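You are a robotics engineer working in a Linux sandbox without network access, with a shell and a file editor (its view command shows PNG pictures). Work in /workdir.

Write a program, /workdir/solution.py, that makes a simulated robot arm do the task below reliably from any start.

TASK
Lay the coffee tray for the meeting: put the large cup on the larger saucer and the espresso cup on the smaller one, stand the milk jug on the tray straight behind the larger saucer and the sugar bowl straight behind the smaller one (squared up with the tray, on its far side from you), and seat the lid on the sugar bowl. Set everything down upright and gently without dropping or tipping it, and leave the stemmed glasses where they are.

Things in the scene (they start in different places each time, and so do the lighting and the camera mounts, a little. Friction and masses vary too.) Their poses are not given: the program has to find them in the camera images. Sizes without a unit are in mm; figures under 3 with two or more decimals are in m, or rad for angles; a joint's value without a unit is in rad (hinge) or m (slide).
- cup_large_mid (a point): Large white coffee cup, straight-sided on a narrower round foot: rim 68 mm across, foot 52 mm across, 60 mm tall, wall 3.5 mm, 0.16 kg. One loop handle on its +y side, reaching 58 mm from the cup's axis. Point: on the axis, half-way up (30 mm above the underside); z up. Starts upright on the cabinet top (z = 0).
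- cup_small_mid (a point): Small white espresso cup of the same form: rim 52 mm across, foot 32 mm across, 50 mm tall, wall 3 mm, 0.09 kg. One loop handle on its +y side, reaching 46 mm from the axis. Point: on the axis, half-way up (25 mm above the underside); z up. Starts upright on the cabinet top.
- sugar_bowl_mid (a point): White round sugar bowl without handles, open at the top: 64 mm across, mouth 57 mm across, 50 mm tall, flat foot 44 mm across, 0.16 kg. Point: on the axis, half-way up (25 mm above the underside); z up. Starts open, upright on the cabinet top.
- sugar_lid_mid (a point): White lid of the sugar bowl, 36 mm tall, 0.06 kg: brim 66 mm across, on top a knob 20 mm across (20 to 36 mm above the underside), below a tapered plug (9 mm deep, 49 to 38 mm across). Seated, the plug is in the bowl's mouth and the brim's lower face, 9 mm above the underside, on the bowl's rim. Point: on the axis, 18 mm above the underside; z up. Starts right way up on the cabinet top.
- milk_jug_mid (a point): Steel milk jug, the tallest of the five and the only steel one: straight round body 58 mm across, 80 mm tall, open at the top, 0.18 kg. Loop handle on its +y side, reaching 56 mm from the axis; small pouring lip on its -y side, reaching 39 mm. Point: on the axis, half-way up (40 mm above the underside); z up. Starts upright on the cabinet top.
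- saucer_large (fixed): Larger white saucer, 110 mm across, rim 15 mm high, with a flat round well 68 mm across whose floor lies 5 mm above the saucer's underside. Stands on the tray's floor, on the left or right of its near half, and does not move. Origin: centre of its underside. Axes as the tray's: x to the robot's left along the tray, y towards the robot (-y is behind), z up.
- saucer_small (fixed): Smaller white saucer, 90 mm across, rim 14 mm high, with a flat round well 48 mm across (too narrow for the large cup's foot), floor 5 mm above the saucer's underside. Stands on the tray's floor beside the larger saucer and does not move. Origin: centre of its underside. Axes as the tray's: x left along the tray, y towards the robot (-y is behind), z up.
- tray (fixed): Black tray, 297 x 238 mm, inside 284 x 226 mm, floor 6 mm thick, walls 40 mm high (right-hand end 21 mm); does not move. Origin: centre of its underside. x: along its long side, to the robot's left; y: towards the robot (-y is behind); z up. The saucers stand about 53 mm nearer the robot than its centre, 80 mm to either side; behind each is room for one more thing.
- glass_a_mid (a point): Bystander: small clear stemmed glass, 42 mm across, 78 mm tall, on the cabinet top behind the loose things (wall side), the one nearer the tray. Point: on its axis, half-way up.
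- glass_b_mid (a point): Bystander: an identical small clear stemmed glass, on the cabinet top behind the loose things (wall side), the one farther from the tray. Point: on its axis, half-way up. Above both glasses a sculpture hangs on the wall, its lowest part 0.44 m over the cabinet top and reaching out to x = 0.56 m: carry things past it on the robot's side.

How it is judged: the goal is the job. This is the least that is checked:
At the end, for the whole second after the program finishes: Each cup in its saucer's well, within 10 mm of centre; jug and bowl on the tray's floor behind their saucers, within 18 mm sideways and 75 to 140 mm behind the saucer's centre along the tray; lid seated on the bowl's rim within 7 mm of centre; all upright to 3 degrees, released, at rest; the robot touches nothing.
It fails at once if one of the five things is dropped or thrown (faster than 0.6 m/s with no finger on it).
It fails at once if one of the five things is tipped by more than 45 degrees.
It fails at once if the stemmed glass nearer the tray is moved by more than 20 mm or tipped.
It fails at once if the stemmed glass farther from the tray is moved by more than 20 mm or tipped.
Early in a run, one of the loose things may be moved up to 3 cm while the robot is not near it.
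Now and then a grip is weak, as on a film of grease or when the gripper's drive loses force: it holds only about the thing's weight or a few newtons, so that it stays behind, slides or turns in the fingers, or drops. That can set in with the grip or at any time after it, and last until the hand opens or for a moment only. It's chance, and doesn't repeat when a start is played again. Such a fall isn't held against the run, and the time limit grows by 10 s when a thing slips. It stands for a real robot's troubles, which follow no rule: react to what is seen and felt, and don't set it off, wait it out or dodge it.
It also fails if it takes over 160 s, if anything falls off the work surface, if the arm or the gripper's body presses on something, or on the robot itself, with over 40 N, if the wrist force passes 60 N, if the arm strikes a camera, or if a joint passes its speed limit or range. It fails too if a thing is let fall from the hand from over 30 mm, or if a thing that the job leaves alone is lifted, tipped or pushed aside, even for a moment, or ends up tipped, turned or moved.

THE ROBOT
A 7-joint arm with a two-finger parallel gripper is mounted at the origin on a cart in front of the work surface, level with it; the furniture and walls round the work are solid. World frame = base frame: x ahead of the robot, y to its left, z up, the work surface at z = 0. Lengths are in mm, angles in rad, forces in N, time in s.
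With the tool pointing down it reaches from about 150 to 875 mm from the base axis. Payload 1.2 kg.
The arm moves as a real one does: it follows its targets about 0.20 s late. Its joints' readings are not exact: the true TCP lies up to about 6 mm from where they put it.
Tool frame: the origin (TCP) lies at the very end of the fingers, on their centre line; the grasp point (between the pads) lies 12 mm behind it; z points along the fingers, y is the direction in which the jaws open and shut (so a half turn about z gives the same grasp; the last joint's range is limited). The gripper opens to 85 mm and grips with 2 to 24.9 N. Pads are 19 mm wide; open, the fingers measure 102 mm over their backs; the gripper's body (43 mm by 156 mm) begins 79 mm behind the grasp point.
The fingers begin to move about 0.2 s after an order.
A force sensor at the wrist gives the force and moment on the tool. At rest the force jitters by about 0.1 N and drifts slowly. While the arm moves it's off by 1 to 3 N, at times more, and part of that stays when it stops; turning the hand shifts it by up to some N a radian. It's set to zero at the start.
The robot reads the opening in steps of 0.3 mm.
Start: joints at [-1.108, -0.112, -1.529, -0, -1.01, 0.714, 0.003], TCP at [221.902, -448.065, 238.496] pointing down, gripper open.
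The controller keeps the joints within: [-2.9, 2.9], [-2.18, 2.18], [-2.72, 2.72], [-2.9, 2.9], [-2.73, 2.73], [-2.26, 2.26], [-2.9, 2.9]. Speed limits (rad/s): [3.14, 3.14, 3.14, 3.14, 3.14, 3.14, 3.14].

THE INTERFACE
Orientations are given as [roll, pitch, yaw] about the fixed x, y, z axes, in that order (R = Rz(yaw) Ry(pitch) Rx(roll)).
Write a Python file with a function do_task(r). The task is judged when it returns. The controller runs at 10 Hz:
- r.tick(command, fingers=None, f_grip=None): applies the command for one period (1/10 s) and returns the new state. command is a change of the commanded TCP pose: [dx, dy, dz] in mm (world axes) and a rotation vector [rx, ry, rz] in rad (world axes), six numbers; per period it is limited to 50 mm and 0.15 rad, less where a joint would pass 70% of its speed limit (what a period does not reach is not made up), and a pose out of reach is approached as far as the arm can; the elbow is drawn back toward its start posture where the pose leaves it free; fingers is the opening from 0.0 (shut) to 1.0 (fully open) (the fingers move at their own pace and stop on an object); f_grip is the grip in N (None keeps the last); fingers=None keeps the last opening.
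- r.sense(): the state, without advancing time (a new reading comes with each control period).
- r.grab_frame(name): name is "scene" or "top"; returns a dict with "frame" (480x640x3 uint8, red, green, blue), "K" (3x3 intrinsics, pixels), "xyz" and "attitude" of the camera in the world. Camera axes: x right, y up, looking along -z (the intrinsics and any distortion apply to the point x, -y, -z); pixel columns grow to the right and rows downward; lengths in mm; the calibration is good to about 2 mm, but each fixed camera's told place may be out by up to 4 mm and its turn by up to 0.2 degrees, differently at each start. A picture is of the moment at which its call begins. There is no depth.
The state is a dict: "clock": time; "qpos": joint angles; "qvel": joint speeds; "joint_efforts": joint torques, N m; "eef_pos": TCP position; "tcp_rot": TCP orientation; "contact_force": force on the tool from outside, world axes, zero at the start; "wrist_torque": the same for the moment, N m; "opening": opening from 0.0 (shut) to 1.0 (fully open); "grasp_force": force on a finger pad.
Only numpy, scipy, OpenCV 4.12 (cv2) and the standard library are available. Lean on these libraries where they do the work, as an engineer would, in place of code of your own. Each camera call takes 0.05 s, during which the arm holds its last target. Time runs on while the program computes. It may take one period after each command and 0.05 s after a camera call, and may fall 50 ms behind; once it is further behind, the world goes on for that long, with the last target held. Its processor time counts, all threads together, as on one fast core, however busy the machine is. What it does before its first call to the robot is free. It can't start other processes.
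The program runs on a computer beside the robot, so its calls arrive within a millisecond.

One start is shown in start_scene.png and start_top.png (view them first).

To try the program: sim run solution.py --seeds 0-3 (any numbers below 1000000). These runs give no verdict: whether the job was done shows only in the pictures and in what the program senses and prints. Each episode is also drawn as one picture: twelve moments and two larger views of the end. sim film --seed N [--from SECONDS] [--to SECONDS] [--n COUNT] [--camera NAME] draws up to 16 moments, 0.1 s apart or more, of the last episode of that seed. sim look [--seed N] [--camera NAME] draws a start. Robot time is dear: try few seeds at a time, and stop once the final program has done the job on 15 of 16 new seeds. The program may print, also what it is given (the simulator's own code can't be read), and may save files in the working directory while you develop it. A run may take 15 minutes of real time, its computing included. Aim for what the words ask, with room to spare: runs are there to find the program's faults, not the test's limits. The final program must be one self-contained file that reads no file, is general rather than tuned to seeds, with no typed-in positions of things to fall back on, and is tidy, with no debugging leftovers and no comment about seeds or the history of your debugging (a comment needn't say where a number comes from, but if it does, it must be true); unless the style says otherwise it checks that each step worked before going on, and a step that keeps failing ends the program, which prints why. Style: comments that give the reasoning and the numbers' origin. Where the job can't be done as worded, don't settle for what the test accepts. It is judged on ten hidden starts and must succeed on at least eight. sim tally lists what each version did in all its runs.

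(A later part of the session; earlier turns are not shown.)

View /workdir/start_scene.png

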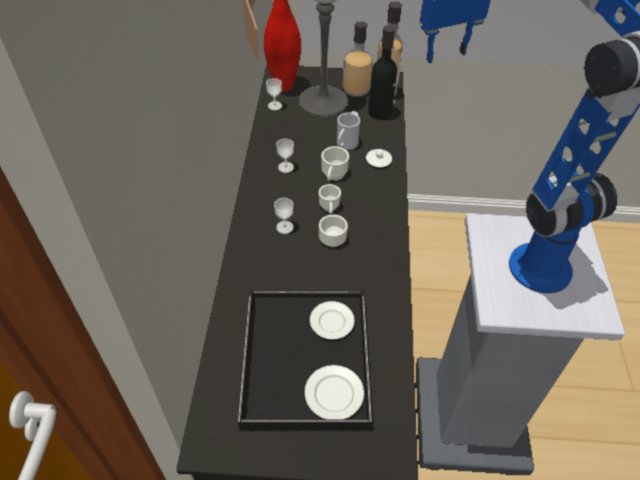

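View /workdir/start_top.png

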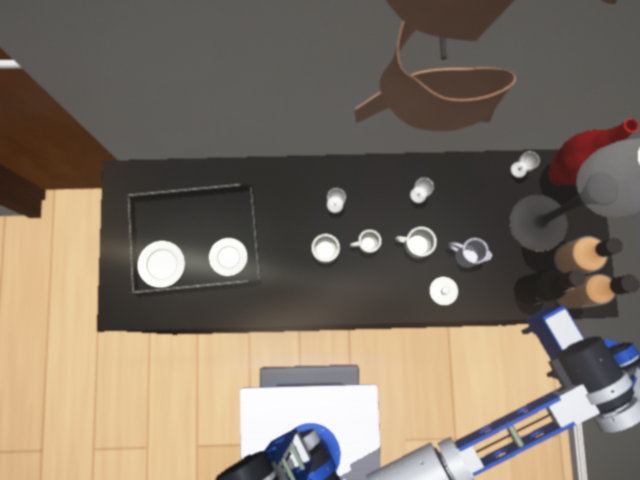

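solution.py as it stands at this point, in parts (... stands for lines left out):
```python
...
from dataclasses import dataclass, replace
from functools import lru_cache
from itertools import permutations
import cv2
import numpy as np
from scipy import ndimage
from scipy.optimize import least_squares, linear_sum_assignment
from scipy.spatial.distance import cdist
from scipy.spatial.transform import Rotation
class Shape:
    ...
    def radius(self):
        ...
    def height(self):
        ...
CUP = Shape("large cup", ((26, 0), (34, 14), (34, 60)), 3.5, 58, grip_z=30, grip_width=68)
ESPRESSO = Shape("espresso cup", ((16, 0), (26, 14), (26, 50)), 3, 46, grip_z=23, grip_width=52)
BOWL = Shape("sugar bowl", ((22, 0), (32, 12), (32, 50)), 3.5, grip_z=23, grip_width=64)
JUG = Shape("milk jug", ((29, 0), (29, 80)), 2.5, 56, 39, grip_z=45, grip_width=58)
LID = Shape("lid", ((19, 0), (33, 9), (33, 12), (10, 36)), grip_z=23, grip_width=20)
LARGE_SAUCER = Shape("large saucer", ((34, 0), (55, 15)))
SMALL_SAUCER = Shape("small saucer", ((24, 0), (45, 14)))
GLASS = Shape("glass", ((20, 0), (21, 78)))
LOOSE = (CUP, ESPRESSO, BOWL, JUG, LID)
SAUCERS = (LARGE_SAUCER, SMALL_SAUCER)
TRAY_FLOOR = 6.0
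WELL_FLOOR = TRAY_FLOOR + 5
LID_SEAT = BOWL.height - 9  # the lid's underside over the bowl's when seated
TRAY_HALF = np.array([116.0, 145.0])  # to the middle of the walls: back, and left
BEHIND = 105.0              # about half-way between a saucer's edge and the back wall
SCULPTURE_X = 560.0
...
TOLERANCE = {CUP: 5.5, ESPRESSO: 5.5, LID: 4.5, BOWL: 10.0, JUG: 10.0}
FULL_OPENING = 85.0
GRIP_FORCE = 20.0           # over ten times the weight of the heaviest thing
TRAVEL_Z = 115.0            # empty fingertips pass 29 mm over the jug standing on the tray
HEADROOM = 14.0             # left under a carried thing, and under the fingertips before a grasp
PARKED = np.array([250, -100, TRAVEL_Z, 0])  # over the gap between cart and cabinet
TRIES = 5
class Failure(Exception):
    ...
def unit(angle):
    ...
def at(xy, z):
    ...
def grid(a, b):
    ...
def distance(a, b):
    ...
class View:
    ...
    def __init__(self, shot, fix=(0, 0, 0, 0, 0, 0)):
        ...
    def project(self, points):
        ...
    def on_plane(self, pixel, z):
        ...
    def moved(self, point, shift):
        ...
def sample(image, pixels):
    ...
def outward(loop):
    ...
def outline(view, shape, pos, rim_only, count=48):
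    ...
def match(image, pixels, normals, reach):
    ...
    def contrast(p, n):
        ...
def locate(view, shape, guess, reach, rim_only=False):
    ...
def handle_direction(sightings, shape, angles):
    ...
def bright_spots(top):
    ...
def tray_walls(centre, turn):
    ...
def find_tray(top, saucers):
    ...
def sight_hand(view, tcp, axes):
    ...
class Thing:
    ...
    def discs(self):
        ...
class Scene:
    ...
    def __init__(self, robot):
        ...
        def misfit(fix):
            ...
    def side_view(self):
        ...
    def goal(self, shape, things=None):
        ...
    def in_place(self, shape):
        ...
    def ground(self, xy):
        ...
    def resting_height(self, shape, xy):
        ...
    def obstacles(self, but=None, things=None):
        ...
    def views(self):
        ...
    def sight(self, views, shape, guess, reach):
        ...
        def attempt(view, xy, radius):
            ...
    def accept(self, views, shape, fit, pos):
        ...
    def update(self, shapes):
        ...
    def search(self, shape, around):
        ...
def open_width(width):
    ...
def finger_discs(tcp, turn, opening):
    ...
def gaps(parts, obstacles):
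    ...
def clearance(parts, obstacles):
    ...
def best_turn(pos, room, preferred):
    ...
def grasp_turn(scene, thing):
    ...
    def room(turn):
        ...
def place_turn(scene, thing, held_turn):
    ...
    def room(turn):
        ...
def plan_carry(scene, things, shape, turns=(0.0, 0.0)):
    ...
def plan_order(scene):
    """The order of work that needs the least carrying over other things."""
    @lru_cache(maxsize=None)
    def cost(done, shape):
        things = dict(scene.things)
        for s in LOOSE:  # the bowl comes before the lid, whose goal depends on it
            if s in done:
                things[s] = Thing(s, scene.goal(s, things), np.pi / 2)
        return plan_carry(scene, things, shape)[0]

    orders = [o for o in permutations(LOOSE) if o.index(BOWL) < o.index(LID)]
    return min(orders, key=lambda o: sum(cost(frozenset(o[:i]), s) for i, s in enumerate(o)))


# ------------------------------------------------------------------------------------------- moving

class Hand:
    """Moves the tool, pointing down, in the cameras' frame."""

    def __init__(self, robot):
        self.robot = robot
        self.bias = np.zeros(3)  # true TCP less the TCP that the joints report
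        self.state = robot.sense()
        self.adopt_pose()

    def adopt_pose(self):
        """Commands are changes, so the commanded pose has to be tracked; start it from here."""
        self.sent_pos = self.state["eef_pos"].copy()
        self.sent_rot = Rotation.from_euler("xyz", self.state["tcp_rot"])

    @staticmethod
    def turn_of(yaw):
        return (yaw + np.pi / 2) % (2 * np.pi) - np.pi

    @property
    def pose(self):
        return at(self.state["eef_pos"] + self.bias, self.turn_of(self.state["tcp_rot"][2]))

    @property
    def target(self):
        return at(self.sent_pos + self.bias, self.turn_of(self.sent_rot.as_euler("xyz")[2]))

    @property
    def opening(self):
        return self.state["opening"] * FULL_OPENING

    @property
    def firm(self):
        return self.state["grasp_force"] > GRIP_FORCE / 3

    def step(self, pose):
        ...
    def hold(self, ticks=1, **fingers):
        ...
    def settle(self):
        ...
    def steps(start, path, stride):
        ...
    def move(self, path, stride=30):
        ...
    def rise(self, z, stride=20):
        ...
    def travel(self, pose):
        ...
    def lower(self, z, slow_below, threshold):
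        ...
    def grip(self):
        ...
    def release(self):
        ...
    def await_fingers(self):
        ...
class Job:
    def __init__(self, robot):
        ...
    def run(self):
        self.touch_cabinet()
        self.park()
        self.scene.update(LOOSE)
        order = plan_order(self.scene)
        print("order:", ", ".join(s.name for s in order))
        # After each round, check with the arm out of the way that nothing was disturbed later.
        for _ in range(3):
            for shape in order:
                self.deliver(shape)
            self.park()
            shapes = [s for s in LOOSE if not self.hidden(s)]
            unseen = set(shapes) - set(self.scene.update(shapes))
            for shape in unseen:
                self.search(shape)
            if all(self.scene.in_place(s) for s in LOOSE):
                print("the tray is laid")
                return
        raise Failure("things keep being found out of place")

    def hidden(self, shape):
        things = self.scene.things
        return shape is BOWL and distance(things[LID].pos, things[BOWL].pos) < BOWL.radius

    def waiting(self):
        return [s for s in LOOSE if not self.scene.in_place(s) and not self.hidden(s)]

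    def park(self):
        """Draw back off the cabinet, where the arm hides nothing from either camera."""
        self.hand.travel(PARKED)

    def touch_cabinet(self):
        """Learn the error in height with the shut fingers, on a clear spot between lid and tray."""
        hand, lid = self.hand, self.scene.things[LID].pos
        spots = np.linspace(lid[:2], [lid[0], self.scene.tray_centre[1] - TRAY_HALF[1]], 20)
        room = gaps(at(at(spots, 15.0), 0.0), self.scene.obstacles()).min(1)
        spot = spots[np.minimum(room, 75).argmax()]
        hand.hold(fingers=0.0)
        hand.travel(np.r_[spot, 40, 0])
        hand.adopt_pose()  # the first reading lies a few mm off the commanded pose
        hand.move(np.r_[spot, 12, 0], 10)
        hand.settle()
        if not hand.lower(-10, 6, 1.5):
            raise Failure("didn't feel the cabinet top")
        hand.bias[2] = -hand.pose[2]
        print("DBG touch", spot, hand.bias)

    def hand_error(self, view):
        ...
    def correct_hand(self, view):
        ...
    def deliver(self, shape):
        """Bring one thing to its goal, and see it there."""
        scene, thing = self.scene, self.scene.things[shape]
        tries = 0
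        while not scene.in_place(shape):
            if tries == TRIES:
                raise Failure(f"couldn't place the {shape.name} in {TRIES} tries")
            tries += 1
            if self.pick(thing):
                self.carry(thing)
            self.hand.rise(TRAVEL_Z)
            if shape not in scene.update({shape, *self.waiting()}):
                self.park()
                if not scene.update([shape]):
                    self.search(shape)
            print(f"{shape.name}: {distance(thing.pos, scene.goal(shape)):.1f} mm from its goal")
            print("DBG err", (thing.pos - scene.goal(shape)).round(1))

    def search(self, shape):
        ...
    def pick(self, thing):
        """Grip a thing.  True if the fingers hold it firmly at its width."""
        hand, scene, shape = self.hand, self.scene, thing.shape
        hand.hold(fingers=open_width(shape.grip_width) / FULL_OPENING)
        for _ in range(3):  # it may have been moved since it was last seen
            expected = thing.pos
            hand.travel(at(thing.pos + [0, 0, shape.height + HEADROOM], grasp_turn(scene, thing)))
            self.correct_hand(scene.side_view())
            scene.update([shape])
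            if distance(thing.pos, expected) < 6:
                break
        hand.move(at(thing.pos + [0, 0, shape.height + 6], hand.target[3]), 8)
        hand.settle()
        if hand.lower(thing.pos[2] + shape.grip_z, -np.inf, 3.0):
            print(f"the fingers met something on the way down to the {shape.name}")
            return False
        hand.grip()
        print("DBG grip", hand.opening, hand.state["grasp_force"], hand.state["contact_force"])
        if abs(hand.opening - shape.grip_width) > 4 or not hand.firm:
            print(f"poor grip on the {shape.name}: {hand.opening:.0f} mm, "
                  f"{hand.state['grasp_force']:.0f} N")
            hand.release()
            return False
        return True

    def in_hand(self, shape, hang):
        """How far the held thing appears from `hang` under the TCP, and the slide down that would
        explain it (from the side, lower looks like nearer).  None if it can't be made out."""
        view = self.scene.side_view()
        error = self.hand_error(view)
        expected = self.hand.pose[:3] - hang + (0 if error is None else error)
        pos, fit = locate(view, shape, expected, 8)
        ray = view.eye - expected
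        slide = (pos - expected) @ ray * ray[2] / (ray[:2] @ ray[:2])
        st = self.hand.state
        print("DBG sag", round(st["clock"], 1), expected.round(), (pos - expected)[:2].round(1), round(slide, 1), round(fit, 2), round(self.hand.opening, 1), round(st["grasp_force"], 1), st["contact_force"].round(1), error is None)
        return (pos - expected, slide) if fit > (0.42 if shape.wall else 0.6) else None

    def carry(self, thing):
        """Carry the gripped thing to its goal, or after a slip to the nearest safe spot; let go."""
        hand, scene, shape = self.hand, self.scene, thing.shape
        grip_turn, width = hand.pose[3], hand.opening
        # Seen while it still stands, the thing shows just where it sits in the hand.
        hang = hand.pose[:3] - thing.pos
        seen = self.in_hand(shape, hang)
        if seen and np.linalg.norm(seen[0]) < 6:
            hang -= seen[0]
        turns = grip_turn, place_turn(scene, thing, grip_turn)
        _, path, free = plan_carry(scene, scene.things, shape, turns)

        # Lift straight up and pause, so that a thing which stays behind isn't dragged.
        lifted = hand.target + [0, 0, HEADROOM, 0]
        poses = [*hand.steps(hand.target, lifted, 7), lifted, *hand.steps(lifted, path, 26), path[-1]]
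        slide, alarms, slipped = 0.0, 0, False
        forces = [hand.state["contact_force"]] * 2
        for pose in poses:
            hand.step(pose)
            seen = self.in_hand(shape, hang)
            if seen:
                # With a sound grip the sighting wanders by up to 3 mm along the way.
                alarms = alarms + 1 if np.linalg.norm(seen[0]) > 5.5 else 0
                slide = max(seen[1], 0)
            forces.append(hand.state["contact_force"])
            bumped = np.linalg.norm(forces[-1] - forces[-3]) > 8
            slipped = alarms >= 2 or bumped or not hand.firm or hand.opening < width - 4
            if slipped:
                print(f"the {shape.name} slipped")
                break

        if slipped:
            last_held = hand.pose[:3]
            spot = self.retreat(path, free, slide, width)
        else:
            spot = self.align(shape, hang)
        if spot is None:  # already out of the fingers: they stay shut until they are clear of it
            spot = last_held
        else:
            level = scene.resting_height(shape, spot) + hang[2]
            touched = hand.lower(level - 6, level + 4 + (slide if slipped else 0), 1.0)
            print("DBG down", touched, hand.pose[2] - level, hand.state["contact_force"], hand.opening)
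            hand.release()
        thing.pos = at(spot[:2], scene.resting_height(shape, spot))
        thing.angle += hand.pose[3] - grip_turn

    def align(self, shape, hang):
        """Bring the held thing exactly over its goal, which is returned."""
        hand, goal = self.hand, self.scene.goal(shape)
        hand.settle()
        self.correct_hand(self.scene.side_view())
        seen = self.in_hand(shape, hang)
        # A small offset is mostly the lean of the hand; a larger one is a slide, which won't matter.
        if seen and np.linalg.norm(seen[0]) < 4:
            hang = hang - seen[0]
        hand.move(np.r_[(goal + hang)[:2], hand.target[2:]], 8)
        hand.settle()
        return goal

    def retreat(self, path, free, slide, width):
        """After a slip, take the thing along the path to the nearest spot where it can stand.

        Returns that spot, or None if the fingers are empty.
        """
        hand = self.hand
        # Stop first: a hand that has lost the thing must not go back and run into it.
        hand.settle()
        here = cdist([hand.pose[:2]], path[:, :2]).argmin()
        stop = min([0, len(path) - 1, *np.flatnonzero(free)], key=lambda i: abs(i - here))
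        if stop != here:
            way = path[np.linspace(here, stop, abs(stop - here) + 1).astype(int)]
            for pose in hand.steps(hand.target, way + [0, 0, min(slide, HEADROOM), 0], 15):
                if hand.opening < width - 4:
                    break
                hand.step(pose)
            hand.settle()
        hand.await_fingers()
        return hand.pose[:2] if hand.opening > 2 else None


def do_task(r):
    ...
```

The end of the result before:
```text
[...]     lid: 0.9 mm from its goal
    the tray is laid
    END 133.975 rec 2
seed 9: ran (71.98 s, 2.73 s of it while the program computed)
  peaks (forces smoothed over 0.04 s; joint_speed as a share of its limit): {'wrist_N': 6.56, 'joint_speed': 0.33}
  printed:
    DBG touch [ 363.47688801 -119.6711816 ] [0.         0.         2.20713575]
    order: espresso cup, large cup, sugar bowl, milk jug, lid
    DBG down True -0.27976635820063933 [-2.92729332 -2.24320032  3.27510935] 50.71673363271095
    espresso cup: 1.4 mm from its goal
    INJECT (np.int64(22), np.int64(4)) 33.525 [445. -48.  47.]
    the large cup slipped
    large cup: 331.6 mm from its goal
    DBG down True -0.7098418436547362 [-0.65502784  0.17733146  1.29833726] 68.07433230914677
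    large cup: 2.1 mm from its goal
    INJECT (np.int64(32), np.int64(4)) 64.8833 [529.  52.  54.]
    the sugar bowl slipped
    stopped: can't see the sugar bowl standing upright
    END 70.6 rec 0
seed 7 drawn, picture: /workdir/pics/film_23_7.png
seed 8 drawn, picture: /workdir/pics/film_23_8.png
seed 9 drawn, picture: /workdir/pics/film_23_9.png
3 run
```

```bash
cd /workdir; sim film --seed 9 --from 64.8 --to 67.8 --n 12 --camera scene; sed -n '/^seed 9: /,$p' out.txt | awk '/INJECT/{c++} c>=2' | head -20; sed -n '/^seed 8: /,/^seed 9/p' out.txt | awk '/INJECT/{c++} c==2' | head -20; sed -n '/^seed 7: /,/^seed 8/p' out.txt | grep -B12 -m1 slipped; sim tally | tail -3
```

View /workdir/pics/film_23_9.png

```text
picture: /workdir/pics/part_3_9.png
    INJECT (np.int64(32), np.int64(4)) 64.8833 [529.  52.  54.]
    DBG sag 65.0 [544.  63.  34.] [-0.7  0.4] 0.6 0.64 64.3 20.0 [-2.4 -2.4 -1.4] False
    DBG sag 65.1 [556.  82.  35.] [-1.2  3.1] 4.2 0.6 65.6 20.0 [-2.3 -2.1 -0.1] False
    DBG sag 65.3 [569. 103.  36.] [-6.6  8.3] 12.0 0.47 66.4 20.0 [-2.  -1.5 -0. ] False
    DBG sag 65.4 [581. 124.  35.] [-15.6   3.1] 7.7 0.26 66.4 20.0 [-1.8 -2.1 -0.1] False
    DBG sag 65.6 [590. 139.  30.] [-26.3   4.2] 12.3 0.27 66.4 20.0 [-2.8 -1.5 -0.3] False
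    DBG sag 65.7 [596. 146.  25.] [17.6 11.9] 11.4 0.25 63.5 20.0 [-2.7 -1.7 -0.2] False
    DBG sag 65.9 [599. 150.  21.] [17.1 15.8] 16.8 0.18 45.8 20.0 [-2.6 -2.  -0.4] False
    the sugar bowl slipped
    DBG look 67.3 sugar bowl [594.6 150.4   6. ] [([-33.0, -18.8], 0.4), ([-30.6, -22.8], 0.29)]
    DBG look 67.3 milk jug [ 468.1 -380.3    0. ] [([0.3, -0.2], 0.79), ([0.3, -0.4], 0.73)]
    DBG look 67.3 lid [ 363.5 -305.1    0. ] [([-0.1, 0.1], 0.94), ([-0.0, -0.0], 1.0)]
    DBG look 70.0 sugar bowl [594.6 150.4   6. ] [([-32.8, -21.7], 0.36), ([-29.4, -22.7], 0.3)]
    DBG look 70.1 sugar bowl [494.6  50.4   6. ] [([11.0, 40.1], 0.15), ([29.9, 25.6], 0.1)]
    DBG look 70.1 sugar bowl [544.6  50.4   6. ] [([-18.5, 27.5], 0.18), ([-20.1, 25.5], 0.1)]
    DBG look 70.1 sugar bowl [594.6  50.4   6. ] [([9.2, 31.8], 0.14), ([20.2, 9.7], 0.13)]
    DBG look 70.2 sugar bowl [644.6  50.4   6. ] [([-18.4, 35.0], 0.16), ([-14.9, 9.8], 0.12)]
    DBG look 70.2 sugar bowl [694.6  50.4   6. ] [([-17.6, 18.0], 0.08), ([-23.0, 21.6], 0.13)]
    DBG look 70.2 sugar bowl [494.6 100.4   6. ] [([5.4, 41.9], 0.43), ([0.0, 0.0], 0.0)]
    DBG look 70.2 sugar bowl [544.6 100.4   6. ] [([17.2, 28.4], 0.36), ([20.6, 27.3], 0.3)]
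    INJECT (np.int64(35), np.int64(4)) 66.775 [532. 105.  54.]
    DBG sag 66.9 [539. 115.  35.] [-0.7  1.3] 1.9 0.48 62.9 20.0 [-1.1  4.4 -2.1] False
    DBG sag 67.0 [546. 138.  36.] [-1.4  5.3] 7.8 0.49 64.3 20.0 [-1.7  4.9 -0.6] False
    DBG sag 67.2 [553. 163.  37.] [ 0.9 22.6] 32.2 0.25 65.1 20.0 [-1.1  4.7 -0.3] False
    DBG sag 67.3 [558. 182.  35.] [-5.9 14.3] 22.8 0.33 65.1 20.0 [-1.5  4.6  0.1] False
    DBG sag 67.5 [563. 192.  32.] [-13.   20.5] 34.6 0.37 65.1 20.0 [-1.1  4.8  0.9] False
    DBG sag 67.6 [565. 198.  30.] [-16.6  11.9] 23.1 0.27 62.1 20.0 [-0.9  5.   1.9] False
    DBG hand [560.06, 199.94, 50.48, -0.7] [-1.4 -3.9  2.2] [2.77286673 0.15915673 0.        ]
    DBG sag 68.0 [564. 199.  28.] [ -8.4 -22.1] -30.9 0.16 18.4 2.7 [-0.9  4.7  0.8] False
    DBG down True 19.9381806496848 [4.32536209 4.55659692 5.08338503] 2.9833372725124083
    DBG look 71.7 lid [ 355.5 -329.8    0. ] [([-0.1, -0.3], 0.95), ([0.0, -0.0], 1.0)]
    DBG look 71.7 sugar bowl [560.1 200.3   6. ] [([-31.2, -31.1], 0.47), ([-31.8, -30.5], 0.64)]
    DBG look 71.7 milk jug [ 447.3 -387.8    0. ] [([-10.6, -64.5], 0.24), ([0.1, 0.1], 0.66)]
    sugar bowl: 44.0 mm from its goal
    DBG err [-31.8 -30.5   0. ]
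    DBG hand [528.21, 169.76, 70.11, 0.4] [ 1.4 -3.8  2.2] [-0.75794995  0.9603989   0.        ]
    DBG look 74.4 sugar bowl [528.3 169.8   6. ] [([0.2, 0.6], 0.86), ([4.4, 1.3], 0.31)]
    DBG grip 64.81978255731505 19.99869858198508 [-0.27816921 -0.20037387  0.35592838]
    DBG sag 77.5 [529. 170.   6.] [1.6 1.2] 1.4 0.77 64.8 20.0 [-0.3 -0.2  0.4] False
    DBG sag 77.7 [530. 171.   6.] [0. 0.] 0.0 0.77 64.8 20.0 [-0.4 -0.2  0.3] False
    DBG err [-0.1  1.3  0. ]
    DBG hand [481.59, -157.25, 74.08, 0.3] [ 4.1 -1.7  2.1] [-2.01904616 -0.69499129  0.        ]
    DBG look 30.0 large cup [ 481.5 -157.3    0. ] [([0.0, 0.8], 0.75), ([-43.9, -34.2], 0.21)]
    DBG grip 68.61675726778539 19.996277836071386 [-0.20213159 -0.34763882  0.54223647]
    DBG sag 33.2 [ 483. -156.    0.] [ 0.4 -0. ] -0.1 0.74 68.6 20.0 [-0.2 -0.3  0.5] False
    DBG sag 33.4 [ 483. -156.   -0.] [ 0.1 -0. ] -0.0 0.73 68.9 7.7 [-0.  -0.4  0.1] False
    DBG sag 33.5 [ 483. -156.   -0.] [ 0.1 -0.1] -0.1 0.73 68.9 7.6 [ 0.1 -0.4  0. ] False
    DBG sag 33.7 [ 483. -156.   -0.] [ 0.1 -0. ] -0.0 0.73 68.9 7.6 [ 0.3 -0.5 -0.3] False
    DBG sag 33.8 [ 482. -156.    1.] [0.4 0.3] 0.3 0.72 68.9 7.6 [ 0.1 -0.6 -0.5] False
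    DBG sag 34.0 [ 480. -155.    5.] [0.1 4.8] 4.9 0.68 66.2 7.5 [-0.5 -0.9 -1.6] False
    DBG sag 34.1 [ 481. -156.    9.] [-0.4  9.5] 9.8 0.66 66.4 7.6 [-0.4 -0.3 -0.5] False
    DBG sag 34.3 [ 482. -156.   12.] [-0.6 13.1] 13.5 0.66 66.4 7.6 [-0.3 -0.5 -0.7] False
    the large cup slipped
version 5, dev.py: 2 runs, on seeds 5-6; peak wrist force 10 N, highest fall 14 mm, largest shift of a thing to be left alone 0 mm
version 6, dev.py: 3 runs, on seeds 7-9; peak wrist force 8 N, highest fall 6 mm, largest shift of a thing to be left alone 0 mm
The program as it stands hasn't run.
```

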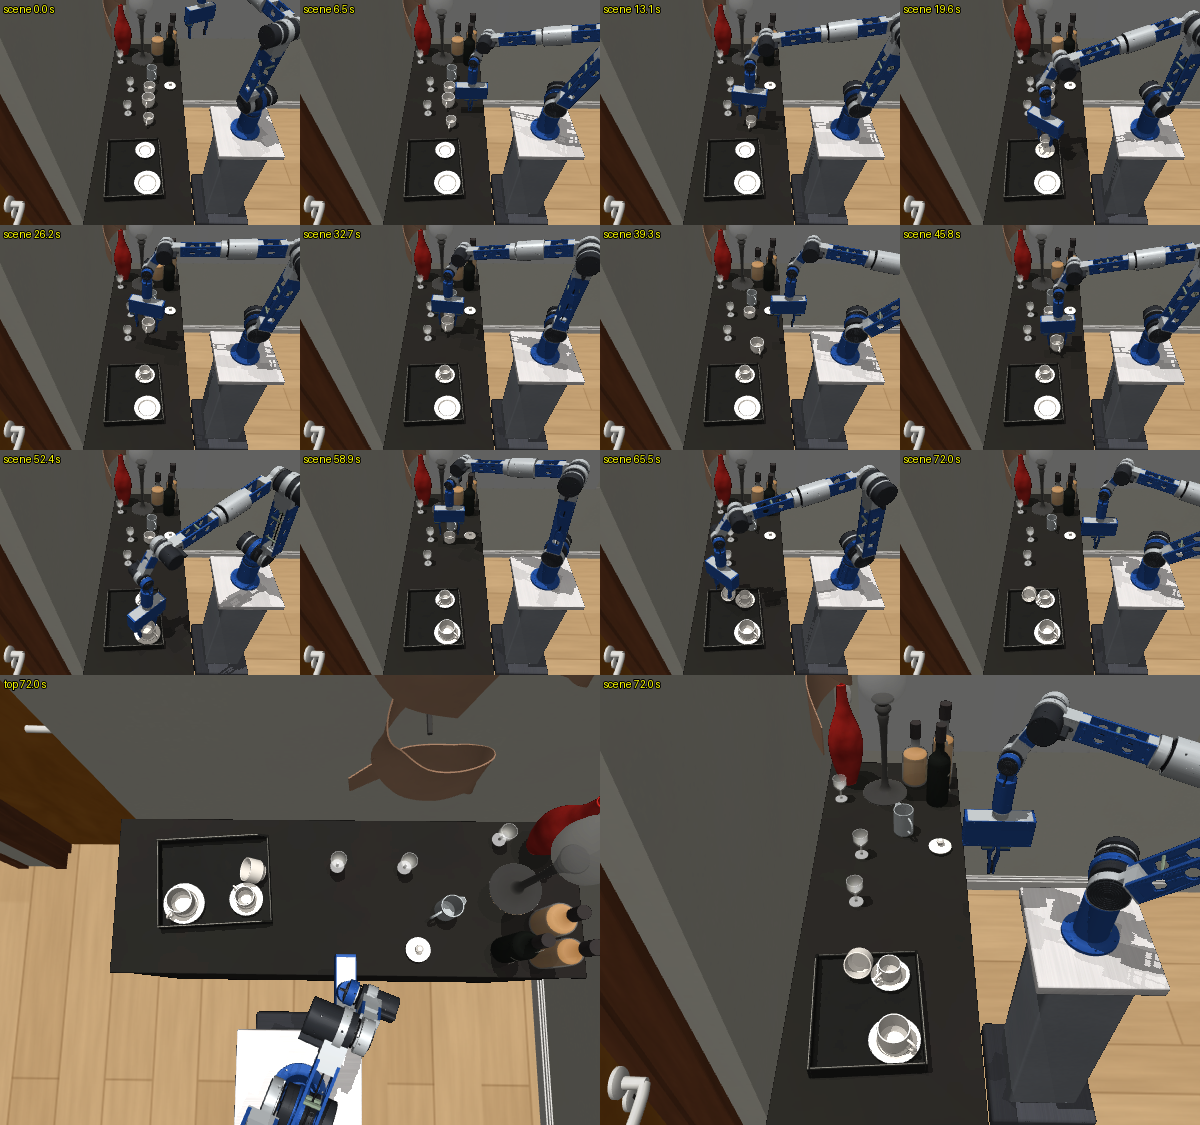

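```bash
cd /workdir; cp solution.py solution_dbg.txt; python3 - <<'E'
s=open('solution.py').read()
s=''.join(l for l in s.splitlines(True) if '"DBG' not in l and l.strip()!='st = self.hand.state')
def rep(a,b):
    global s
    assert s.count(a)==1,(s.count(a),a)
    s=s.replace(a,b)
rep('> GRIP_FORCE / 3','> 0.6 * GRIP_FORCE')
a=s.index('    def carry(self'); b=s.index('    def align(self')
s=s[:a]+'''    def carry(self, thing):
        """Carry the gripped thing to its goal, or after a slip to the nearest safe spot; let go."""
        hand, scene, shape = self.hand, self.scene, thing.shape
        grip_turn, width = hand.pose[3], hand.opening
        # Seen while it still stands, the thing shows just where it sits in the hand.
        hang = hand.pose[:3] - thing.pos
        seen = self.in_hand(shape, hang)
        if seen and np.linalg.norm(seen[0]) < 6:
            hang -= seen[0]
        turns = grip_turn, place_turn(scene, thing, grip_turn)
        _, path, free = plan_carry(scene, scene.things, shape, turns)

        slipped, slide = self.follow(path, shape, hang, width)
        spot = hand.pose[:2]
        if slipped:
            print(f"the {shape.name} slipped")
            self.retreat(path, free, slide, width)
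        else:
            self.align(shape, hang)
        # Fingers that have lost the thing stay shut until they have risen clear of it.
        if hand.opening > 2:
            spot = hand.pose[:2] - hang[:2]
            level = scene.resting_height(shape, spot) + hang[2]
            # A weak grip gives way before the wrist feels much, so 6 mm past the level is down too.
            hand.lower(level - 6, level + 4 + (slide if slipped else 0), 1.0)
            hand.release()
        thing.pos = at(spot, scene.resting_height(shape, spot))
        thing.angle += hand.pose[3] - grip_turn

    def follow(self, path, shape, hang, width):
        """Follow the path, watching the thing.  Returns whether it slipped, and how far down."""
        hand = self.hand
        # Lift straight up and pause, so that a thing which stays behind isn't dragged.
        lifted = hand.target + [0, 0, HEADROOM, 0]
        # A picture stretches each period to 0.15 s, so 26 mm a step is about 170 mm/s.
        poses = [*hand.steps(hand.target, lifted, 7), lifted,
                 *hand.steps(lifted, path, 26), path[-1], path[-1]]
        slide, alarms = 0.0, 0
        forces = [hand.state["contact_force"]] * 2
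        for pose in poses:
            hand.step(pose)
            seen = self.in_hand(shape, hang)
            if seen:
                # With a sound grip the sighting wanders by up to 3 mm along the way.
                alarms = alarms + 1 if np.linalg.norm(seen[0]) > 5.5 else 0
                slide = max(seen[1], 0)
            forces.append(hand.state["contact_force"])
            bumped = np.linalg.norm(forces[-1] - forces[-3]) > 8
            if alarms >= 2 or bumped or not hand.holds(width):
                return True, slide
        hand.settle()
        return not hand.holds(width), slide

'''+s[b:]
rep('''        """Bring the held thing exactly over its goal, which is returned."""
        hand, goal = self.hand, self.scene.goal(shape)
        hand.settle()
''','''        """Bring the held thing exactly over its goal."""
        hand, goal = self.hand, self.scene.goal(shape)
''')
rep('''        hand.settle()
        return goal
''','''        hand.settle()
''')
rep('''can stand.

        Returns that spot, or None if the fingers are empty.
        """''','''can stand."""''')
rep('''        return hand.pose[:2] if hand.opening > 2 else None
''','')
rep('''    @property
    def firm(self):
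        return self.state["grasp_force"] > 0.6 * GRIP_FORCE
''','''    def holds(self, width):
        """Whether the fingers press firmly on something this wide."""
        return abs(self.opening - width) < 4 and self.state["grasp_force"] > 0.6 * GRIP_FORCE
''')
rep('if abs(hand.opening - shape.grip_width) > 4 or not hand.firm:','if not hand.holds(shape.grip_width):')
rep('''            unseen = set(shapes) - set(self.scene.update(shapes))
            for shape in unseen:
                self.search(shape)
''','''            for shape in set(shapes) - set(self.scene.update(shapes)):
                self.search(shape)
''')
rep('''                print("the tray is laid")''','''                print("the tray is laid:", ", ".join(self.status(s) for s in LOOSE))''')
rep('''            print(f"{shape.name}: {distance(thing.pos, scene.goal(shape)):.1f} mm from its goal")
''','''            if not scene.in_place(shape):
                print(self.status(shape))
''')
rep('''    def hidden(self, shape):
''','''    def status(self, shape):
        off = distance(self.scene.things[shape].pos, self.scene.goal(shape))
        return f"{shape.name} {off:.1f} mm from its goal"

    def hidden(self, shape):
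        """The bowl can't be looked for once the lid is on it."""
''')
rep('''    def waiting(self):
''','''    def waiting(self):
        """The things still to be moved."""
''')
open('solution.py','w').write(s)
E
awk 'length>104{print FILENAME": "FNR": "length}' solution.py; python3 -m pyflakes solution.py 2>&1 | head; sed -n '/^class Scene/,$p' solution.py
```

```text
class Scene:
    """What stands where, kept up to date from the cameras."""

    def __init__(self, robot):
        self.robot = robot
        shot = robot.grab_frame("scene")
        top, side = View(robot.grab_frame("top")), View(shot)
        shapes = LOOSE + SAUCERS
        spots = bright_spots(top)
        if len(spots) < len(shapes):
            raise Failure("too few things show in the top view")

        # Try every shape on every spot in both views, then share the spots out.
        trials = {}
        for shape in (*shapes, GLASS):
            z = TRAY_FLOOR if shape in SAUCERS else 0.0
            trials[shape] = []
            for spot in spots:
                pos, fit = locate(top, shape, at(top.on_plane(spot, z + 0.7 * shape.height), z), 4)
                # The two told camera poses can disagree by some 15 mm, which is 8 px.
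                side_pos, side_fit = locate(side, shape, pos, 8) if fit > 0.4 else (pos, 0.0)
                trials[shape].append((fit + side_fit, pos, side_pos))
        _, chosen = linear_sum_assignment([[-t[0] for t in trials[s]] for s in shapes])
        found = [(s, *trials[s][i]) for s, i in zip(shapes, chosen)]
        # Summed over both views, true fits score above 1.3 and the rest of the room below 1.1.
        self.glasses = [Thing(GLASS, pos) for i, (fit, pos, _) in enumerate(trials[GLASS])
                        if fit > 1.2 and i not in chosen]
        self.things = {}
        for shape, fit, pos, side_pos in found:
            if fit < 1.1:
                raise Failure(f"can't find the {shape.name}")
            self.things[shape] = Thing(shape, pos)
            if shape.handle:
                self.things[shape].angle = handle_direction(
                    [(top, pos), (side, side_pos)], shape, np.radians(np.arange(0, 360, 2)))
        if len(self.glasses) < 2:
            raise Failure("can't find the glasses")
        self.tray_centre, self.tray_turn = find_tray(top, [self.things[s].pos for s in SAUCERS])
        self.walls = np.insert(tray_walls(self.tray_centre, self.tray_turn), 2, 5.0, axis=1)

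        # Correct the scene camera's pose, within its stated errors, to agree with the top camera.
        spread = np.array([4, 4, 4, 0.003, 0.003, 0.003])

        def misfit(fix):
            fixed = View(shot, fix * spread)
            rows = [fixed.project(pos + [0, 0, 0.7 * s.height])
                    - side.project(side_pos + [0, 0, 0.7 * s.height]) for s, _, pos, side_pos in found]
            return np.r_[np.ravel(rows), 0.25 * fix]  # a fit is good to about 0.25 px

        self.fix = least_squares(misfit, np.zeros(6), loss="soft_l1").x * spread

    def side_view(self):
        return View(self.robot.grab_frame("scene"), self.fix)

    def goal(self, shape, things=None):
        things = things or self.things
        if shape is LID:
            return things[BOWL].pos + [0, 0, LID_SEAT]
        saucer = things[LARGE_SAUCER if shape in (CUP, JUG) else SMALL_SAUCER].pos[:2]
        if shape in (CUP, ESPRESSO):
            return at(saucer, WELL_FLOOR)
        return at(saucer + BEHIND * unit(self.tray_turn), TRAY_FLOOR)

    def in_place(self, shape):
        return distance(self.things[shape].pos, self.goal(shape)) < TOLERANCE[shape]

    def ground(self, xy):
        """Height of the cabinet top or the tray's floor under the points."""
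        local = (xy - self.tray_centre) @ unit(self.tray_turn + np.array([0, np.pi / 2])).T
        return TRAY_FLOOR * np.all(np.abs(local) < TRAY_HALF, axis=-1)

    def resting_height(self, shape, xy):
        if shape is LID and distance(xy, self.things[BOWL].pos) < BOWL.radius / 2:
            return self.goal(LID)[2]
        if any(distance(xy, self.things[s].pos) < s.radius for s in SAUCERS):
            return WELL_FLOOR
        return float(self.ground(xy[:2]))

    def obstacles(self, but=None, things=None):
        others = [t for s, t in (things or self.things).items() if s is not but]
        return np.vstack([self.walls] + [t.discs() for t in others + self.glasses])

    def views(self):
        return self.side_view(), View(self.robot.grab_frame("top"))

    def sight(self, views, shape, guess, reach):
        """The best (fit, position) of a shape standing near `guess`."""
        def attempt(view, xy, radius):
            z = self.resting_height(shape, xy)
            # From above, a cup on a saucer is lost in glare; from the side its rim still shows.
            if z == WELL_FLOOR and view is not views[0]:
                return 0.0, at(xy, z)
            pos, fit = locate(view, shape, at(xy, z), radius, rim_only=z == WELL_FLOOR)
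            # The open bowl has the lid's outline, but shows the inner edge of its rim as well.
            if shape is LID and z > WELL_FLOOR:
                if locate(views[0], BOWL, self.things[BOWL].pos, 1, rim_only=True)[1] > 0.68:
                    return 0.0, pos
            return fit, pos

        # The second attempt is made at the height of whatever the thing turns out to stand on.
        tries = [attempt(v, attempt(v, guess[:2], reach)[1][:2], 3) for v in views]
        # A shape can fit the wrong thing, so rule out places that are taken (bar lid on bowl).
        others = [self.things[s].pos for s in LOOSE if s is not shape and (shape, s) != (LID, BOWL)]
        others += [glass.pos for glass in self.glasses]
        tries = [(fit if cdist([pos], others).min() > 35 else 0.0, pos) for fit, pos in tries]
        return max(tries, key=lambda t: t[0])

    def accept(self, views, shape, fit, pos):
        """Take a sighting as the thing's new place if it is good enough."""
        # In shadow or partly hidden, true fits fall to about these; the lid's outline is plainer.
        if fit < (0.5 if shape.wall else 0.78):
            return False
        thing = self.things[shape]
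        if shape.handle and distance(pos, thing.pos) > 6 and pos[2] != WELL_FLOOR:
            thing.angle = handle_direction([(view, pos) for view in views], shape,
                                           thing.angle + np.linspace(-1.2, 1.2, 61))
        thing.pos = pos
        return True

    def update(self, shapes):
        """Look for the things again (16 px covers a shove of 3 cm).  Returns those it saw."""
        views = self.views()
        return [s for s in shapes
                if self.accept(views, s, *self.sight(views, s, self.things[s].pos, 16))]

    def search(self, shape, around):
        """Look for a lost thing within some 13 cm of a point.  True if it stands there."""
        views = self.views()
        steps = np.array([-100, -50, 0, 50, 100])
        sightings = [self.sight(views, shape, around + at(d, 0.0), 13) for d in grid(steps, steps)]
        return self.accept(views, shape, *max(sightings, key=lambda t: t[0]))


# ----------------------------------------------------------------------------------------- planning

def open_width(width):
    """An opening that leaves 13 mm either side of a thing, if the gripper can."""
    return min(FULL_OPENING, width + 26)


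def finger_discs(tcp, turn, opening):
    """Rows of [x, y, radius, bottom]; 11 mm covers a pad's width and the bend of its finger."""
    return np.array([[*(tcp[:2] + k * (opening / 2 + 4) * unit(turn)), 11, tcp[2]] for k in (-1, 1)])


def gaps(parts, obstacles):
    return cdist(parts[:, :2], obstacles[:, :2]) - parts[:, 2:3] - obstacles[:, 2]


def clearance(parts, obstacles):
    """The narrowest gap between the parts and those obstacles that reach up to them."""
    return np.where(obstacles[:, 3] + 4 > parts[:, 3:], gaps(parts, obstacles), np.inf).min()


def best_turn(pos, room, preferred):
    """The turn of the hand with most room (15 mm is enough), and otherwise nearest `preferred`."""
    turns = np.arange(-1.5, 1.51, 0.05)
    # With the tool down, joint 7 stands at bearing + 90 degrees - turn, and ends at 2.9.
    turns = turns[np.abs(np.arctan2(pos[1], pos[0]) + np.pi / 2 - turns) < 2.7]
    # Beyond 0.8 the scene camera sees the gripper end-on and can't place it.
    return max(turns, key=lambda t: min(room(t), 15) - 3 * abs(t - preferred) - 5 * (abs(t) > 0.8))


def grasp_turn(scene, thing):
    shape = thing.shape
    obstacles = np.vstack([scene.obstacles(but=shape), thing.discs()[1:]])
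    tcp = thing.pos + [0, 0, shape.grip_z]
    square = thing.angle % np.pi - np.pi / 2 if shape.handle else 0.0

    def room(turn):
        return clearance(finger_discs(tcp, turn, open_width(shape.grip_width)), obstacles)

    turn = best_turn(thing.pos, room, square / 2)
    if room(turn) < -4:  # the discs are about that much fatter than the fingertips
        raise Failure(f"no room for the fingers round the {shape.name}")
    return turn


def place_turn(scene, thing, held_turn):
    """Keeps fingers and handle clear of the walls, and of the places the other things go to."""
    shape, goal = thing.shape, scene.goal(thing.shape)
    later = [Thing(replace(s, handle=0, lip=0), scene.goal(s)).discs() + [0, 0, 8, 0]
             for s in (CUP, ESPRESSO, BOWL, JUG) if distance(scene.goal(s), goal) > 50]
    obstacles = np.vstack([scene.obstacles(but=shape), *later])

    def room(turn):
        extras = Thing(shape, goal, thing.angle + turn - held_turn).discs()[1:]
        extras[:, 3] = goal[2] + 15  # handles end about this far above the foot
        fingers = finger_discs(goal + [0, 0, shape.grip_z], turn, open_width(shape.grip_width))
        return clearance(np.vstack([fingers, extras]), obstacles)

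    return best_turn(goal, room, 0.0)


def plan_carry(scene, things, shape, turns=(0.0, 0.0)):
    """The curve to a thing's goal on which losing it would do least harm.

    Returns the cost, the hand's poses, and for each whether the thing could be set down there.
    """
    thing, goal = things[shape], scene.goal(shape, things)
    # Parabolas whose control points lie among the things, so they never leave the cabinet.
    known = np.array([t.pos[:2] for t in things.values()] + [goal[:2], scene.goal(JUG)[:2]])
    controls = grid(np.linspace(known[:, 0].min(), known[:, 0].max(), 7),
                    np.linspace(thing.pos[1], goal[1], 5))
    u = np.linspace(0, 1, 40)[:, None]
    xy = (1 - u) ** 2 * thing.pos[:2] + 2 * u * (1 - u) * controls[:, None] + u ** 2 * goal[:2]
    along = np.cumsum(np.linalg.norm(np.diff(xy, axis=1, prepend=xy[:, :1]), axis=2), axis=1)
    turn = turns[0] + (turns[1] - turns[0]) * u[:, 0]

    # Discs of the thing and the fingers round the TCP, with their heights over the underside.
    parts = np.array([np.vstack([
        Thing(shape, np.zeros(3), thing.angle + t - turns[0]).discs() * [1, 1, 1, 0],
        finger_discs(np.array([0, 0, shape.grip_z]), t, shape.grip_width)]) for t in turn])
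    parts = parts + at(at(xy, 0.0), 0.0)[:, :, None]
    flat = parts.reshape(-1, 4)
    obstacles = scene.obstacles(shape, things)
    beneath = np.where(gaps(flat, obstacles) < 10, obstacles[:, 3], 0).max(1) - flat[:, 3]
    beneath = beneath.reshape(parts.shape[:3]).max(2)
    ground = scene.ground(xy)
    free = beneath <= ground
    needed = np.maximum(beneath, ground) + HEADROOM
    # Be up 15 mm before an obstacle, on ramps of 35 degrees.
    apart = np.abs(along[:, :, None] - along[:, None])
    z = (needed[:, None] - 0.7 * (apart - 15).clip(0)).max(2)

    # A fall is worse the higher it starts and the less even the landing.
    risk = 1 + ((z - ground) / 30) ** 2 + 2 * ~free
    glasses = np.vstack([g.discs() for g in scene.glasses])
    by_glass = gaps(flat, glasses).reshape(*z.shape, -1).min(2) < 30
    # The sculpture hangs over the glasses; the wrist reaches some 50 mm ahead of the TCP.
    by_sculpture = (xy[..., 0] > SCULPTURE_X - 50) & (xy[..., 1] < glasses[:, 1].max() + 80)
    cost = np.sum((risk + 100 * (by_glass | by_sculpture)) * np.gradient(along, axis=1), axis=1)
    i = cost.argmin()
    return cost[i], np.c_[xy[i], z[i] + shape.grip_z, turn], free[i]


def plan_order(scene):
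    """The order of work that needs the least carrying over other things."""
    @lru_cache(maxsize=None)
    def cost(done, shape):
        things = dict(scene.things)
        for s in LOOSE:  # the bowl comes before the lid, whose goal depends on it
            if s in done:
                things[s] = Thing(s, scene.goal(s, things), np.pi / 2)
        return plan_carry(scene, things, shape)[0]

    orders = [o for o in permutations(LOOSE) if o.index(BOWL) < o.index(LID)]
    return min(orders, key=lambda o: sum(cost(frozenset(o[:i]), s) for i, s in enumerate(o)))


# ------------------------------------------------------------------------------------------- moving

class Hand:
    """Moves the tool, pointing down, in the cameras' frame."""

    def __init__(self, robot):
        self.robot = robot
        self.bias = np.zeros(3)  # true TCP less the TCP that the joints report
        self.state = robot.sense()
        self.adopt_pose()

    def adopt_pose(self):
        """Commands are changes, so the commanded pose has to be tracked; start it from here."""
        self.sent_pos = self.state["eef_pos"].copy()
        self.sent_rot = Rotation.from_euler("xyz", self.state["tcp_rot"])

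    @staticmethod
    def turn_of(yaw):
        return (yaw + np.pi / 2) % (2 * np.pi) - np.pi

    @property
    def pose(self):
        return at(self.state["eef_pos"] + self.bias, self.turn_of(self.state["tcp_rot"][2]))

    @property
    def target(self):
        return at(self.sent_pos + self.bias, self.turn_of(self.sent_rot.as_euler("xyz")[2]))

    @property
    def opening(self):
        return self.state["opening"] * FULL_OPENING

    def holds(self, width):
        """Whether the fingers press firmly on something this wide."""
        return abs(self.opening - width) < 4 and self.state["grasp_force"] > 0.6 * GRIP_FORCE

    def step(self, pose):
        pos = pose[:3] - self.bias
        rot = Rotation.from_euler("xyz", [np.pi, 0, pose[3] + np.pi / 2])
        change = np.r_[pos - self.sent_pos, (rot * self.sent_rot.inv()).as_rotvec()]
        self.state = self.robot.tick(change)
        self.sent_pos, self.sent_rot = pos, rot

    def hold(self, ticks=1, **fingers):
        """Stand still; returns the mean wrist force meanwhile."""
        forces = []
        for _ in range(ticks):
            self.state = self.robot.tick(np.zeros(6), **fingers)
            forces.append(self.state["contact_force"])
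        return np.mean(forces, axis=0)

    def settle(self):
        for _ in range(10):
            before = self.pose
            self.hold()
            if np.linalg.norm(self.pose - before) < 0.4 and np.linalg.norm(self.pose - self.target) < 4:
                break

    @staticmethod
    def steps(start, path, stride):
        """Poses along a path, one a period, at most `stride` mm apart and easing in and out."""
        path = np.vstack([start, path])
        # Counting a radian as 250 mm keeps turns under the controller's 0.15 rad a period.
        lengths = np.linalg.norm(np.diff(path, axis=0) * [1, 1, 1, 250], axis=1)
        along = np.r_[0, np.cumsum(lengths)]
        pace = np.convolve(np.ones(int(along[-1] / stride) + 1), [1, 2, 2, 2, 1])
        return np.column_stack([np.interp(np.cumsum(pace) / pace.sum() * along[-1], along, c)
                                for c in path.T])

    def move(self, path, stride=30):
        start = self.state["contact_force"]
        for pose in self.steps(self.target, path, stride):
            self.step(pose)
            # Moving and turning shift the reading by up to about 10 N with nothing touched.
            if np.linalg.norm(self.state["contact_force"] - start) > 20:
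                self.step(self.pose)
                raise Failure("the hand ran into something")

    def rise(self, z, stride=20):
        pose = self.target
        pose[2] = max(pose[2], z)
        self.move(pose, stride)

    def travel(self, pose):
        """Take the empty hand over everything to `pose`."""
        if self.target[2] < TRAVEL_Z - 1:
            self.rise(TRAVEL_Z)
        self.move(np.r_[pose[:2], TRAVEL_Z, pose[3]])
        if pose[2] < TRAVEL_Z:
            self.move(pose, 20)
        self.settle()

    def lower(self, z, slow_below, threshold):
        """Go down to `z`, or until the wrist feels `threshold` N.  True if it touched."""
        rest = self.hold(2)[2]
        pose = self.target
        while pose[2] > z:
            # The arm is stiff (about 9 N/mm) and two periods late, so contact is met at 7 mm/s.
            slow = pose[2] < slow_below + 3
            pose[2] = max(z, pose[2] - (0.7 if slow else 3.0))
            self.step(pose)
            if self.state["contact_force"][2] - rest > (threshold if slow else threshold + 1.5):
                # Stop where the hand is now.  A real contact persists; a jolt of the sensor doesn't.
                pose[2] = min(self.pose[2], pose[2] + 8) - 0.1
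                self.step(pose)
                self.hold(2)
                if self.hold(2)[2] - rest > 0.7 * threshold:
                    return True
        self.settle()
        return self.state["contact_force"][2] - rest > threshold

    def grip(self):
        self.hold(3, fingers=0.0, f_grip=GRIP_FORCE)
        self.await_fingers()

    def release(self):
        """Open only as far as needed, so that the fingers' backs push nothing."""
        self.hold(3, fingers=open_width(self.opening) / FULL_OPENING)
        self.await_fingers()

    def await_fingers(self):
        for _ in range(15):
            before = self.opening
            self.hold()
            if abs(self.opening - before) < 0.5:
                break


# ------------------------------------------------------------------------------------------ the job

class Job:
    def __init__(self, robot):
        self.scene = Scene(robot)
        self.hand = Hand(robot)

    def run(self):
        self.touch_cabinet()
        self.park()
        self.scene.update(LOOSE)
        order = plan_order(self.scene)
        print("order:", ", ".join(s.name for s in order))
        # After each round, check with the arm out of the way that nothing was disturbed later.
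        for _ in range(3):
            for shape in order:
                self.deliver(shape)
            self.park()
            shapes = [s for s in LOOSE if not self.hidden(s)]
            for shape in set(shapes) - set(self.scene.update(shapes)):
                self.search(shape)
            if all(self.scene.in_place(s) for s in LOOSE):
                print("the tray is laid:", ", ".join(self.status(s) for s in LOOSE))
                return
        raise Failure("things keep being found out of place")

    def status(self, shape):
        off = distance(self.scene.things[shape].pos, self.scene.goal(shape))
        return f"{shape.name} {off:.1f} mm from its goal"

    def hidden(self, shape):
        """The bowl can't be looked for once the lid is on it."""
        things = self.scene.things
        return shape is BOWL and distance(things[LID].pos, things[BOWL].pos) < BOWL.radius

    def waiting(self):
        """The things still to be moved."""
        return [s for s in LOOSE if not self.scene.in_place(s) and not self.hidden(s)]

    def park(self):
        """Draw back off the cabinet, where the arm hides nothing from either camera."""
        self.hand.travel(PARKED)

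    def touch_cabinet(self):
        """Learn the error in height with the shut fingers, on a clear spot between lid and tray."""
        hand, lid = self.hand, self.scene.things[LID].pos
        spots = np.linspace(lid[:2], [lid[0], self.scene.tray_centre[1] - TRAY_HALF[1]], 20)
        room = gaps(at(at(spots, 15.0), 0.0), self.scene.obstacles()).min(1)
        spot = spots[np.minimum(room, 75).argmax()]
        hand.hold(fingers=0.0)
        hand.travel(np.r_[spot, 40, 0])
        hand.adopt_pose()  # the first reading lies a few mm off the commanded pose
        hand.move(np.r_[spot, 12, 0], 10)
        hand.settle()
        if not hand.lower(-10, 6, 1.5):
            raise Failure("didn't feel the cabinet top")
        hand.bias[2] = -hand.pose[2]

    def hand_error(self, view):
        """Where the scene camera puts the hand, less where it is believed to be; None if unsure."""
        hand = self.hand
        axes = Rotation.from_euler("xyz", hand.state["tcp_rot"]).as_matrix()
        error, fit = sight_hand(view, hand.pose[:3], axes)
        return error if fit > 0.6 and abs(hand.pose[3]) < 0.9 else None

    def correct_hand(self, view):
        """Renew the hand's horizontal error, which changes by several mm across the workspace."""
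        error = self.hand_error(view)
        if error is not None:
            self.hand.bias += error

    def deliver(self, shape):
        """Bring one thing to its goal, and see it there."""
        scene, thing = self.scene, self.scene.things[shape]
        tries = 0
        while not scene.in_place(shape):
            if tries == TRIES:
                raise Failure(f"couldn't place the {shape.name} in {TRIES} tries")
            tries += 1
            if self.pick(thing):
                self.carry(thing)
            self.hand.rise(TRAVEL_Z)
            if shape not in scene.update({shape, *self.waiting()}):
                self.park()
                if not scene.update([shape]):
                    self.search(shape)
            if not scene.in_place(shape):
                print(self.status(shape))

    def search(self, shape):
        if not self.scene.search(shape, self.scene.things[shape].pos):
            raise Failure(f"can't see the {shape.name} standing upright")

    def pick(self, thing):
        """Grip a thing.  True if the fingers hold it firmly at its width."""
        hand, scene, shape = self.hand, self.scene, thing.shape
        hand.hold(fingers=open_width(shape.grip_width) / FULL_OPENING)
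        for _ in range(3):  # it may have been moved since it was last seen
            expected = thing.pos
            hand.travel(at(thing.pos + [0, 0, shape.height + HEADROOM], grasp_turn(scene, thing)))
            self.correct_hand(scene.side_view())
            scene.update([shape])
            if distance(thing.pos, expected) < 6:
                break
        hand.move(at(thing.pos + [0, 0, shape.height + 6], hand.target[3]), 8)
        hand.settle()
        if hand.lower(thing.pos[2] + shape.grip_z, -np.inf, 3.0):
            print(f"the fingers met something on the way down to the {shape.name}")
            return False
        hand.grip()
        if not hand.holds(shape.grip_width):
            print(f"poor grip on the {shape.name}: {hand.opening:.0f} mm, "
                  f"{hand.state['grasp_force']:.0f} N")
            hand.release()
            return False
        return True

    def in_hand(self, shape, hang):
        """How far the held thing appears from `hang` under the TCP, and the slide down that would
        explain it (from the side, lower looks like nearer).  None if it can't be made out."""
        view = self.scene.side_view()
        error = self.hand_error(view)
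        expected = self.hand.pose[:3] - hang + (0 if error is None else error)
        pos, fit = locate(view, shape, expected, 8)
        ray = view.eye - expected
        slide = (pos - expected) @ ray * ray[2] / (ray[:2] @ ray[:2])
        return (pos - expected, slide) if fit > (0.42 if shape.wall else 0.6) else None

    def carry(self, thing):
        """Carry the gripped thing to its goal, or after a slip to the nearest safe spot; let go."""
        hand, scene, shape = self.hand, self.scene, thing.shape
        grip_turn, width = hand.pose[3], hand.opening
        # Seen while it still stands, the thing shows just where it sits in the hand.
        hang = hand.pose[:3] - thing.pos
        seen = self.in_hand(shape, hang)
        if seen and np.linalg.norm(seen[0]) < 6:
            hang -= seen[0]
        turns = grip_turn, place_turn(scene, thing, grip_turn)
        _, path, free = plan_carry(scene, scene.things, shape, turns)

        slipped, slide = self.follow(path, shape, hang, width)
        spot = hand.pose[:2]
        if slipped:
            print(f"the {shape.name} slipped")
            self.retreat(path, free, slide, width)
        else:
            self.align(shape, hang)
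        # Fingers that have lost the thing stay shut until they have risen clear of it.
        if hand.opening > 2:
            spot = hand.pose[:2] - hang[:2]
            level = scene.resting_height(shape, spot) + hang[2]
            # A weak grip gives way before the wrist feels much, so 6 mm past the level is down too.
            hand.lower(level - 6, level + 4 + (slide if slipped else 0), 1.0)
            hand.release()
        thing.pos = at(spot, scene.resting_height(shape, spot))
        thing.angle += hand.pose[3] - grip_turn

    def follow(self, path, shape, hang, width):
        """Follow the path, watching the thing.  Returns whether it slipped, and how far down."""
        hand = self.hand
        # Lift straight up and pause, so that a thing which stays behind isn't dragged.
        lifted = hand.target + [0, 0, HEADROOM, 0]
        # A picture stretches each period to 0.15 s, so 26 mm a step is about 170 mm/s.
        poses = [*hand.steps(hand.target, lifted, 7), lifted,
                 *hand.steps(lifted, path, 26), path[-1], path[-1]]
        slide, alarms = 0.0, 0
        forces = [hand.state["contact_force"]] * 2
        for pose in poses:
            hand.step(pose)
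            seen = self.in_hand(shape, hang)
            if seen:
                # With a sound grip the sighting wanders by up to 3 mm along the way.
                alarms = alarms + 1 if np.linalg.norm(seen[0]) > 5.5 else 0
                slide = max(seen[1], 0)
            forces.append(hand.state["contact_force"])
            bumped = np.linalg.norm(forces[-1] - forces[-3]) > 8
            if alarms >= 2 or bumped or not hand.holds(width):
                return True, slide
        hand.settle()
        return not hand.holds(width), slide

    def align(self, shape, hang):
        """Bring the held thing exactly over its goal."""
        hand, goal = self.hand, self.scene.goal(shape)
        self.correct_hand(self.scene.side_view())
        seen = self.in_hand(shape, hang)
        # A small offset is mostly the lean of the hand; a larger one is a slide, which won't matter.
        if seen and np.linalg.norm(seen[0]) < 4:
            hang = hang - seen[0]
        hand.move(np.r_[(goal + hang)[:2], hand.target[2:]], 8)
        hand.settle()

    def retreat(self, path, free, slide, width):
        """After a slip, take the thing along the path to the nearest spot where it can stand."""
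        hand = self.hand
        # Stop first: a hand that has lost the thing must not go back and run into it.
        hand.settle()
        here = cdist([hand.pose[:2]], path[:, :2]).argmin()
        stop = min([0, len(path) - 1, *np.flatnonzero(free)], key=lambda i: abs(i - here))
        if stop != here:
            way = path[np.linspace(here, stop, abs(stop - here) + 1).astype(int)]
            for pose in hand.steps(hand.target, way + [0, 0, min(slide, HEADROOM), 0], 15):
                if hand.opening < width - 4:
                    break
                hand.step(pose)
            hand.settle()
        hand.await_fingers()


def do_task(r):
    try:
        Job(r).run()
    except Failure as reason:
        print("stopped:", reason)
```

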